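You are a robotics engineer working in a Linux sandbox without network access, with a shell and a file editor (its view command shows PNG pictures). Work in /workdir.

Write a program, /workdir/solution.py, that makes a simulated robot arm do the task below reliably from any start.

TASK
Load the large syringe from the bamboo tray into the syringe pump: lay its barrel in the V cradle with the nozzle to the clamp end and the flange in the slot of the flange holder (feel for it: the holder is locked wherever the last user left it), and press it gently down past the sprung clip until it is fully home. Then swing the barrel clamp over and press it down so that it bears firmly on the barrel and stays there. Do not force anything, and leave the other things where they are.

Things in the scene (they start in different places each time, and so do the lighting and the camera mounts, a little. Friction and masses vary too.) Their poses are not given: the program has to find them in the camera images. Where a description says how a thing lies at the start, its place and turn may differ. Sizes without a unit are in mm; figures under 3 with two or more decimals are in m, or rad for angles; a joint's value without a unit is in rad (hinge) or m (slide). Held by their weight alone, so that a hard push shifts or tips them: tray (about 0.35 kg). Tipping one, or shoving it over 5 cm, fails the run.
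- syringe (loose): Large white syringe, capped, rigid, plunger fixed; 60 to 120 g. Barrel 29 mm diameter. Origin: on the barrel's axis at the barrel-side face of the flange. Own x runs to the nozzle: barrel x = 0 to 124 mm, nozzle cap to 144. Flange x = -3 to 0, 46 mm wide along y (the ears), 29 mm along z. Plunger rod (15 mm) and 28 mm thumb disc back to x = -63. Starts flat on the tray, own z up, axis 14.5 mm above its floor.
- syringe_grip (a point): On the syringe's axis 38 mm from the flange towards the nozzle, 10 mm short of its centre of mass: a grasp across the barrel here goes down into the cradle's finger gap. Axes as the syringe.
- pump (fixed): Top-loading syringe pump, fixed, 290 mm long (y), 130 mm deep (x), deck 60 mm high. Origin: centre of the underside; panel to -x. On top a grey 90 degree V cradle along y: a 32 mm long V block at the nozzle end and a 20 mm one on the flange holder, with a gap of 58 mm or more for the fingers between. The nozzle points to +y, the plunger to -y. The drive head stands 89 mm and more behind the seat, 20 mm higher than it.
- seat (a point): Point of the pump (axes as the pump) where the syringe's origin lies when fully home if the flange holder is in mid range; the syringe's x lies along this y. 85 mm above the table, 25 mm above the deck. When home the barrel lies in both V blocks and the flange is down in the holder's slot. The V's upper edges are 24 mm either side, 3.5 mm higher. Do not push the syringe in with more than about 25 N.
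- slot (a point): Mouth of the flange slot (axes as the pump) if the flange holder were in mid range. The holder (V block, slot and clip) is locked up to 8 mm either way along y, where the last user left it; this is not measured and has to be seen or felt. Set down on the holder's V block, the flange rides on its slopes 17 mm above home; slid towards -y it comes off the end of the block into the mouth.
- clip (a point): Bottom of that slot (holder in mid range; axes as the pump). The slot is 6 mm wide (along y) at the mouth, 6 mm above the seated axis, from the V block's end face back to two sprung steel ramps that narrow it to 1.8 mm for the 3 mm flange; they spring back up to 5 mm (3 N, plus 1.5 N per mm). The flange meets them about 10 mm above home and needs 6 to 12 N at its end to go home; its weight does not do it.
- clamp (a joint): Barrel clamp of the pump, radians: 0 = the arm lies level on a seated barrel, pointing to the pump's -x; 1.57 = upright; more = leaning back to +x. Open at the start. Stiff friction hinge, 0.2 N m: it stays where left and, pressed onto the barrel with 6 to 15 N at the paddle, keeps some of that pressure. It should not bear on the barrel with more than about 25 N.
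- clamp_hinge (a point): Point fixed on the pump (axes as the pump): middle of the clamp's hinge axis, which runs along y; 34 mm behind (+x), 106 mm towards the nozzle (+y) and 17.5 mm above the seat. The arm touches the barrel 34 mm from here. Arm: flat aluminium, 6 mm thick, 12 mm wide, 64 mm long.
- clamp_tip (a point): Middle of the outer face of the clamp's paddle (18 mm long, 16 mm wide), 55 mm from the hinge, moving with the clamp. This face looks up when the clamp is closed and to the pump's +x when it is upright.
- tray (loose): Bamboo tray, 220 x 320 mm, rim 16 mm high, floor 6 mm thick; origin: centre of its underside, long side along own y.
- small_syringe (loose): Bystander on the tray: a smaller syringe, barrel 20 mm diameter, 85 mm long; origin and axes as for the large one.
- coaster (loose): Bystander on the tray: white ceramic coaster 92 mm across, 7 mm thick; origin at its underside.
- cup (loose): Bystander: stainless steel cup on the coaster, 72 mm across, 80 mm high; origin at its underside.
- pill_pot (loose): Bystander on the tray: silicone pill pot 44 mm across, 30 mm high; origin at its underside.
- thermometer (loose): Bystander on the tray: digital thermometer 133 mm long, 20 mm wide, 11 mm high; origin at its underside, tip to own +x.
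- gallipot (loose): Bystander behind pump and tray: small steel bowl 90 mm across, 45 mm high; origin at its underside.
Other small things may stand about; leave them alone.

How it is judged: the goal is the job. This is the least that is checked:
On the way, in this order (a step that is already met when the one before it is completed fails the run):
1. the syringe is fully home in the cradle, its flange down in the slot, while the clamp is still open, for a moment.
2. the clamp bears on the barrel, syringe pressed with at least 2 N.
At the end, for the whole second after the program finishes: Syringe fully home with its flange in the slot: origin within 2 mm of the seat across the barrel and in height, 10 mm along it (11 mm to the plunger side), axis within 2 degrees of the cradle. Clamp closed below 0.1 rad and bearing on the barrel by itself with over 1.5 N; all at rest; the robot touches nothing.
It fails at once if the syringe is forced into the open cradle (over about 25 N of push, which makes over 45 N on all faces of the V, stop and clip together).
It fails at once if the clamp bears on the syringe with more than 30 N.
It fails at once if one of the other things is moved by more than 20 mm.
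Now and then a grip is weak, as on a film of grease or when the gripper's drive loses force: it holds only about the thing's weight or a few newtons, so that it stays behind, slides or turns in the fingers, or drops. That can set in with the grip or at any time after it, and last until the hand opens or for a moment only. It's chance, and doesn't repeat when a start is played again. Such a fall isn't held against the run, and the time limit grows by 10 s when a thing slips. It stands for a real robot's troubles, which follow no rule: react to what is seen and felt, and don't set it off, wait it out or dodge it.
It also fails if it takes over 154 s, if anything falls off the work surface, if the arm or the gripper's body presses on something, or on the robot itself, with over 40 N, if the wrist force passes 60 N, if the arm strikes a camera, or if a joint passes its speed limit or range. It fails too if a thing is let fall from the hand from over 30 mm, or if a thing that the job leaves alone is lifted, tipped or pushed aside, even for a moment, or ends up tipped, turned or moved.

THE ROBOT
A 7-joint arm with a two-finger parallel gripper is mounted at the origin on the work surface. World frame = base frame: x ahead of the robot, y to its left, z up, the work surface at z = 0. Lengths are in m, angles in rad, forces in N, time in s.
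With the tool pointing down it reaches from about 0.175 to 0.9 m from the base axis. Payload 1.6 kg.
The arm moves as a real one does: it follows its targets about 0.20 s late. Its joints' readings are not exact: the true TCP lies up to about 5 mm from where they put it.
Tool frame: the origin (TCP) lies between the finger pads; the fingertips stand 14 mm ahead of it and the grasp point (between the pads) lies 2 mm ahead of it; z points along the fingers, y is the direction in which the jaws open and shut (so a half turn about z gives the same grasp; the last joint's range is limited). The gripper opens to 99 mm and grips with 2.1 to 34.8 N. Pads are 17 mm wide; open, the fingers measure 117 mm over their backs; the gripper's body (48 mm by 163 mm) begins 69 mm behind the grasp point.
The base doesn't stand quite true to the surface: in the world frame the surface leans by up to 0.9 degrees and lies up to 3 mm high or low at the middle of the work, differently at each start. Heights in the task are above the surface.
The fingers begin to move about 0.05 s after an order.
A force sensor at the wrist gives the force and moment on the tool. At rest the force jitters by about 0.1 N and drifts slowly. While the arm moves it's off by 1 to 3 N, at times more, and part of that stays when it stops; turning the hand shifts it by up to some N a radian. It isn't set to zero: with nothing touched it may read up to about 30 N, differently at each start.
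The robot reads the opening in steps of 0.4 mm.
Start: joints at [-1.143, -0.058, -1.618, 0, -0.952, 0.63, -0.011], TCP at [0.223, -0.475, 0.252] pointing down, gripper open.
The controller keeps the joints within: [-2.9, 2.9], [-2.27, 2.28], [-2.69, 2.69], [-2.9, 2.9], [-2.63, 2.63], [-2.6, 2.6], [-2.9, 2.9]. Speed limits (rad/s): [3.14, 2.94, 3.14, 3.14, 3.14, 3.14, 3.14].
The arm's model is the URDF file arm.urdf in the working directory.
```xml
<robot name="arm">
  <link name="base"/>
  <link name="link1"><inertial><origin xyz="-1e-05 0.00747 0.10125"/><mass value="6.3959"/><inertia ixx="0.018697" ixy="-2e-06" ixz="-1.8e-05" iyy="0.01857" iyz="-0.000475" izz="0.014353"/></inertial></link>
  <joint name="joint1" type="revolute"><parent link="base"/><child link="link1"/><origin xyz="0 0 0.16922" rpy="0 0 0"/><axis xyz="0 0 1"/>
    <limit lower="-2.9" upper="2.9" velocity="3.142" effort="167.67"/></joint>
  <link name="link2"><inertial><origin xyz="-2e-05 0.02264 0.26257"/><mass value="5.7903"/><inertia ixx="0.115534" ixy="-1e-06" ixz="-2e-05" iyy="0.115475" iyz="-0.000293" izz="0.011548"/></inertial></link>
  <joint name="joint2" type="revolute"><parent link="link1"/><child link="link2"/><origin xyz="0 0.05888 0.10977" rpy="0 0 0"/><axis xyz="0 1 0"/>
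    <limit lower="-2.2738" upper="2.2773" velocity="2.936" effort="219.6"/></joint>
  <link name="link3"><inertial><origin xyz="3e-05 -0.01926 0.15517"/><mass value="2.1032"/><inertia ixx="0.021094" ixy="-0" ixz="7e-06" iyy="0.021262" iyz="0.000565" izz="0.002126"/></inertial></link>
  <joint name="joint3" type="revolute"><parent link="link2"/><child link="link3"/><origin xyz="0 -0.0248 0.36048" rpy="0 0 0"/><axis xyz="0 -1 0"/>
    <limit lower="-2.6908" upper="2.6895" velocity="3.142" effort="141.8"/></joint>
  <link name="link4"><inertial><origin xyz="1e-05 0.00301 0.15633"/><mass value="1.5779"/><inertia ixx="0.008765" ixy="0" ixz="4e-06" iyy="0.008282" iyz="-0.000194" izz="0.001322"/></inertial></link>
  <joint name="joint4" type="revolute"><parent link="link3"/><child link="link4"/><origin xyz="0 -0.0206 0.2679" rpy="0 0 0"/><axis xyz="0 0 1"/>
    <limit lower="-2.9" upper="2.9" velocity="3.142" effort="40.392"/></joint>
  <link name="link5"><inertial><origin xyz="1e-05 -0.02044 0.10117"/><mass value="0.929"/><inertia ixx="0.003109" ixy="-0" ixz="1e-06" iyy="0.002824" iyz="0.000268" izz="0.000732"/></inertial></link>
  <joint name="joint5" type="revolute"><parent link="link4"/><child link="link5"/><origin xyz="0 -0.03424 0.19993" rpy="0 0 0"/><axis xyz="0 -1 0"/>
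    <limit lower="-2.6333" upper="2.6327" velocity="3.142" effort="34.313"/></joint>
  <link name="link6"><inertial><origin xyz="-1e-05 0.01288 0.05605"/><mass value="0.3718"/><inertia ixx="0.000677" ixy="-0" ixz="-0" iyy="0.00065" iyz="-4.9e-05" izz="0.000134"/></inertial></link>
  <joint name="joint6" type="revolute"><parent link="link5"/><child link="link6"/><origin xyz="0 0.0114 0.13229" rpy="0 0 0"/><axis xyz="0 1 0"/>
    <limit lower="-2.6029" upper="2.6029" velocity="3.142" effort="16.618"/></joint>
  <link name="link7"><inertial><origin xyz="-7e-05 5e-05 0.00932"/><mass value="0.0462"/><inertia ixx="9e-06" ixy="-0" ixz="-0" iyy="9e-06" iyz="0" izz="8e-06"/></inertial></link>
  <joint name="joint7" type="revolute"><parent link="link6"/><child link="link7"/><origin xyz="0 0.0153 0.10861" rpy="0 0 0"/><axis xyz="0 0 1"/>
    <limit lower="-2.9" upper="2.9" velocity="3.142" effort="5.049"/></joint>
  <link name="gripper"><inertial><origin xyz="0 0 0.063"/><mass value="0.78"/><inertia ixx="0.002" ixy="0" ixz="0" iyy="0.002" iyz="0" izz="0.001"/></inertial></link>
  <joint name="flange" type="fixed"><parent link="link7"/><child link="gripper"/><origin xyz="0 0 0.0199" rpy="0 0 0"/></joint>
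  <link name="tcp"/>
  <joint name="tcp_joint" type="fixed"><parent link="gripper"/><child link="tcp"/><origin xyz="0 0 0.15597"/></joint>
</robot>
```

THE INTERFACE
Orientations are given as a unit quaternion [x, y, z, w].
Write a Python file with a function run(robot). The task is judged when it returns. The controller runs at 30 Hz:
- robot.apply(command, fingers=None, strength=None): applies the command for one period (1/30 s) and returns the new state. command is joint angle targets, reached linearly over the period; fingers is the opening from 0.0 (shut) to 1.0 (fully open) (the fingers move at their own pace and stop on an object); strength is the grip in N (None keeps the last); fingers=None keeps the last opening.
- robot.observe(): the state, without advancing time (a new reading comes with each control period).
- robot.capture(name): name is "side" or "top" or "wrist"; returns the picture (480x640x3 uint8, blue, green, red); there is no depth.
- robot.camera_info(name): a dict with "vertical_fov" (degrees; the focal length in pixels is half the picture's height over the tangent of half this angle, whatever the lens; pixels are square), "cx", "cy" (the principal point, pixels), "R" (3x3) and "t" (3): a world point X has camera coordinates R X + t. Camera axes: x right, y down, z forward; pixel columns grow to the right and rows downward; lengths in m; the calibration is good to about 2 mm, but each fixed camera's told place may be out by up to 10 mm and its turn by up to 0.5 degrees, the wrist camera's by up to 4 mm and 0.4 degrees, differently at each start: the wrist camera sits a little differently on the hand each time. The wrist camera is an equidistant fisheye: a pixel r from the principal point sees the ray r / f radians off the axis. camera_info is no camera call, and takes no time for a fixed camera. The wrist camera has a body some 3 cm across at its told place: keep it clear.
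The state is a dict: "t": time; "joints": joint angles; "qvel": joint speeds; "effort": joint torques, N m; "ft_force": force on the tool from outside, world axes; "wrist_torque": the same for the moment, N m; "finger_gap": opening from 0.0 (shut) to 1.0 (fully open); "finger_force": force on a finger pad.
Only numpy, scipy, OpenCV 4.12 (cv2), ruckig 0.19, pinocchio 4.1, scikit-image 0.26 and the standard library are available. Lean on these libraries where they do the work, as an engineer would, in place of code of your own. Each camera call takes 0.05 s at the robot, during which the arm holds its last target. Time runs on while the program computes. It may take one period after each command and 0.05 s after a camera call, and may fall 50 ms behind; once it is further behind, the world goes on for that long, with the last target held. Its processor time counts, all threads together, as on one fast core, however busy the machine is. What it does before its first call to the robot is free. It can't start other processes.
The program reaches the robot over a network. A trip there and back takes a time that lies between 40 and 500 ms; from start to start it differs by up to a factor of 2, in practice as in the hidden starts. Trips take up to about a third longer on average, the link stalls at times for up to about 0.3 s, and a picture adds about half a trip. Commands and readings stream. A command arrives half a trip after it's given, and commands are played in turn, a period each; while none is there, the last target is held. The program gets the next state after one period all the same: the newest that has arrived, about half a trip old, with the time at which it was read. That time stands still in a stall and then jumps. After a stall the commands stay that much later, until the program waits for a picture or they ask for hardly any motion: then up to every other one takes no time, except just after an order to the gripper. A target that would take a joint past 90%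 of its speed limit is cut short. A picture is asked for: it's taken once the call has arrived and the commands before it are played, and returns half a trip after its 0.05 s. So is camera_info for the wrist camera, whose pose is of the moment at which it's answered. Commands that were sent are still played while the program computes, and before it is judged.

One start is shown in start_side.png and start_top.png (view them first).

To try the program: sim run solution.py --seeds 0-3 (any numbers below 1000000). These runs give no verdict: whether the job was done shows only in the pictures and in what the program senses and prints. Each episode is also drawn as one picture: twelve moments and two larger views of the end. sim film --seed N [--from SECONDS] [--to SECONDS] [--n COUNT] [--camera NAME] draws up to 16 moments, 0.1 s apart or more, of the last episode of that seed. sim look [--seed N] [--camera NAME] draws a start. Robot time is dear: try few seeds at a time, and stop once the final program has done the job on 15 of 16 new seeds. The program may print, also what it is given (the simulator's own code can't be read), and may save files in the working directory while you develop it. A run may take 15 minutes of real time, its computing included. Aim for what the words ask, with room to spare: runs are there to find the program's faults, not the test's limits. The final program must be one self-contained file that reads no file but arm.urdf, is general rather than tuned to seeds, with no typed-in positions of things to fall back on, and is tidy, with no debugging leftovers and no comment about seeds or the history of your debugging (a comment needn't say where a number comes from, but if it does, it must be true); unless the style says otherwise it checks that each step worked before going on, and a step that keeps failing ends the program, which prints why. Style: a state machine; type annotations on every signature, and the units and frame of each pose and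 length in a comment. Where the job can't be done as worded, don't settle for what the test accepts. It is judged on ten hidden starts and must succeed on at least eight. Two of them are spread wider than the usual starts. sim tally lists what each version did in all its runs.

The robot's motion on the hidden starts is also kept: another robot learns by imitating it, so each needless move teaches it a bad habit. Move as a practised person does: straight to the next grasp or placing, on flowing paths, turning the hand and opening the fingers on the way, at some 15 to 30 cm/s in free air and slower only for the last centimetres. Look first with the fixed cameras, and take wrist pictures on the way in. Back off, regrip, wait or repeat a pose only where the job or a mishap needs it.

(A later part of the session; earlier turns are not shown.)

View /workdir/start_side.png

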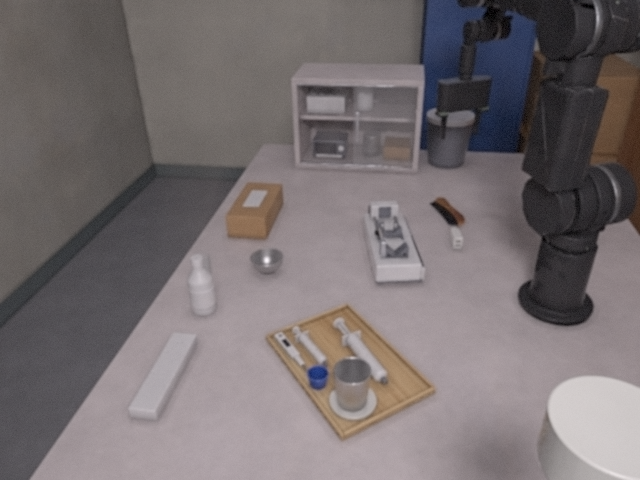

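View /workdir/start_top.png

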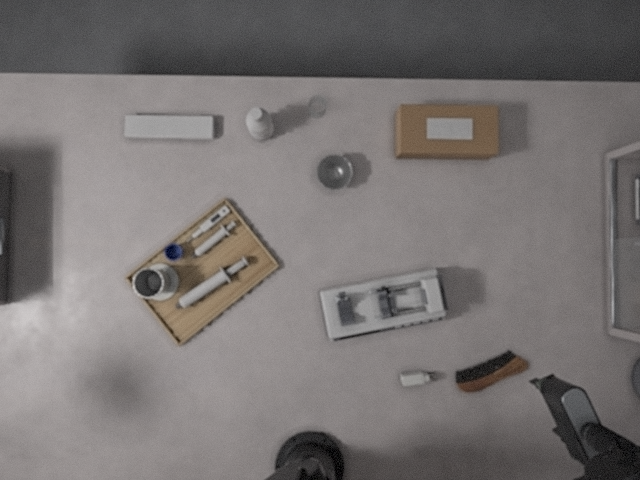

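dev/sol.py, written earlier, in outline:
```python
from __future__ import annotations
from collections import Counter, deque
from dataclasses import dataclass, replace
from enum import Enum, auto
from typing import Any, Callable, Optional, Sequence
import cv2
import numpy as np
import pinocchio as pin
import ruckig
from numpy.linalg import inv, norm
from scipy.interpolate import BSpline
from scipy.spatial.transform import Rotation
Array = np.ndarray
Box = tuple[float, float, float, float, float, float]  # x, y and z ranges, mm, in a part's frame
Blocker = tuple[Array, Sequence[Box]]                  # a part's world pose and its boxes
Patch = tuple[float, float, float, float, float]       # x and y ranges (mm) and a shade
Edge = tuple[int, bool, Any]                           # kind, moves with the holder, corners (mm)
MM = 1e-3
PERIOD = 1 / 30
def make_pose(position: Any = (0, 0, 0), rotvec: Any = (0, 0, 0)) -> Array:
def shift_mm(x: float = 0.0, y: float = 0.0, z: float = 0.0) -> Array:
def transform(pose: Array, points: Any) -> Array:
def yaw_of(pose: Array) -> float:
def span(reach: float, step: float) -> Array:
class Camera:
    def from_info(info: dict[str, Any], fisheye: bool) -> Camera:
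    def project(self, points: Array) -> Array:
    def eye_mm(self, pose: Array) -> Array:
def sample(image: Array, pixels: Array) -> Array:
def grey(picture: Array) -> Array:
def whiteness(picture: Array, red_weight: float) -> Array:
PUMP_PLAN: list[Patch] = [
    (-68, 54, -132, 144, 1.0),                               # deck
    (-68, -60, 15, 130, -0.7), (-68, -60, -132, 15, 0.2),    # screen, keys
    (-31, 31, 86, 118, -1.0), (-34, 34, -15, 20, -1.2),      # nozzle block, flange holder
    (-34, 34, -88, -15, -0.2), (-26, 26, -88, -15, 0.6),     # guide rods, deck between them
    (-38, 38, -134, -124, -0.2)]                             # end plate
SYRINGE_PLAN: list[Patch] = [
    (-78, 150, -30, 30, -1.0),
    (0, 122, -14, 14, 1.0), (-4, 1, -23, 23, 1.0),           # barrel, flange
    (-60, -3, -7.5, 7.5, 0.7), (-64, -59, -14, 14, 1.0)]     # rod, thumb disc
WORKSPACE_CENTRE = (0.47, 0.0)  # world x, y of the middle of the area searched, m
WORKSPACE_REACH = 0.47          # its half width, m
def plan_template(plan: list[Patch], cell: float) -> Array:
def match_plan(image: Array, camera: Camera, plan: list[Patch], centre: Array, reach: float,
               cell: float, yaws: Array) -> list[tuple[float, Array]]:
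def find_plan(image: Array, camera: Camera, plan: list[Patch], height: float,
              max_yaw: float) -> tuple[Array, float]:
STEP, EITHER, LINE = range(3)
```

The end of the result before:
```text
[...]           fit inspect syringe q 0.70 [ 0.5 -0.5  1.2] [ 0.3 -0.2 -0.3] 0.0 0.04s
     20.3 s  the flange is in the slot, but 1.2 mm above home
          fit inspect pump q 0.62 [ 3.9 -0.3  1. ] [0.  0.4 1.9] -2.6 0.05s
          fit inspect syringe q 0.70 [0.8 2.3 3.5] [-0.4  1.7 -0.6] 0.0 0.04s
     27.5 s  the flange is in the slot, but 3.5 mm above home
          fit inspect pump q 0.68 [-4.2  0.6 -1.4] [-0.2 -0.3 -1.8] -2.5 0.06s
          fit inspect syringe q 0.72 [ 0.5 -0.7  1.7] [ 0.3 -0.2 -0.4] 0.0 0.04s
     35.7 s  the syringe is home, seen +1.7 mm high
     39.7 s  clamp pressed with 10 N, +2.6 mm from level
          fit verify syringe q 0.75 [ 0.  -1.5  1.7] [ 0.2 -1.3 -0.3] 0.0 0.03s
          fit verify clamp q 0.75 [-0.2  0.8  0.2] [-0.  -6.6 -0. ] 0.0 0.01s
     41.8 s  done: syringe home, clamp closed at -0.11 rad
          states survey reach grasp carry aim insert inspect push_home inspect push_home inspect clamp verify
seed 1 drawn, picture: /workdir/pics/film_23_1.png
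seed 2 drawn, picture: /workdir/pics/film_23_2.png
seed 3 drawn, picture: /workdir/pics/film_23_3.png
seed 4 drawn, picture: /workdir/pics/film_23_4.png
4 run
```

```bash
cd /workdir; cat > dev/ov.py <<'E'
import sys;sys.path.insert(0,'dev')
import sol;from sol import *;import pickle
def load(s):return pickle.load(open(f'data/r{s}.pkl','rb'))
def overlay(im,cam,items,s=2.5,crop=(170,0,500,410),dots=True):
    x0,y0,x1,y1=crop;g=cv2.GaussianBlur(grey(im),(0,0),.6)
    out=cv2.resize((255*(im[y0:y1,x0:x1]/255.)**.8).astype('u1'),None,fx=s,fy=s,interpolation=cv2.INTER_CUBIC)
    for shape,pose,slide,bl in items:
        o=shape(cam.eye_mm(pose));ch=np.r_[np.zeros(6),slide];o=o.where(~hidden(o.placed(pose,ch),cam,bl))
        px,n,_=linearise(cam,pose,o,ch);off,st=nearest_edges(g,px,n,o.kind,2)
        for p,r,w in zip(px,off,st):cv2.circle(out,tuple(((p-[x0,y0]+.5)*s-.5).round().astype(int)),1,(255,0,0) if w<.3 else (0,255,0) if abs(r)<1 else (0,0,255),-1)
    return out
def panel(s,state,k=0,**kw):
    d=load(s);pic=sorted({f['pic'] for f in d['fits'] if f['state']==state})[k];F={}
    for f in d['fits']:
        if f['pic']==pic and (f['shape'] not in F or f['fit']['quality']>F[f['shape']]['fit']['quality']):F[f['shape']]=f
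    F=list(F.values())
    return overlay(d['pics'][pic][1],Camera(**F[0]['cam']),[(getattr(sol,f['shape']),f['fit']['pose'],f['fit']['slide'],f['bl']) for f in F],**kw)
if __name__=='__main__':
    ims=[]
    for a in sys.argv[1:]:
        s,st,*k=a.split(':');ims.append(panel(s,st,int(k[0]) if k else 0,crop=(190,0,450,410) if st in('aim','reach') else (340,0,600,410) if st=='inspect' else (270,0,530,410)))
    while len(ims)%3:ims.append(ims[0]*0)
    cv2.imwrite('dev/m.png',np.vstack([np.hstack(ims[i:i+3]) for i in range(0,len(ims),3)]))
E
python dev/ov.py 1:aim 3:aim 4:aim 1:inspect 2:inspect:1 4:inspect
```

View /workdir/dev/m.png

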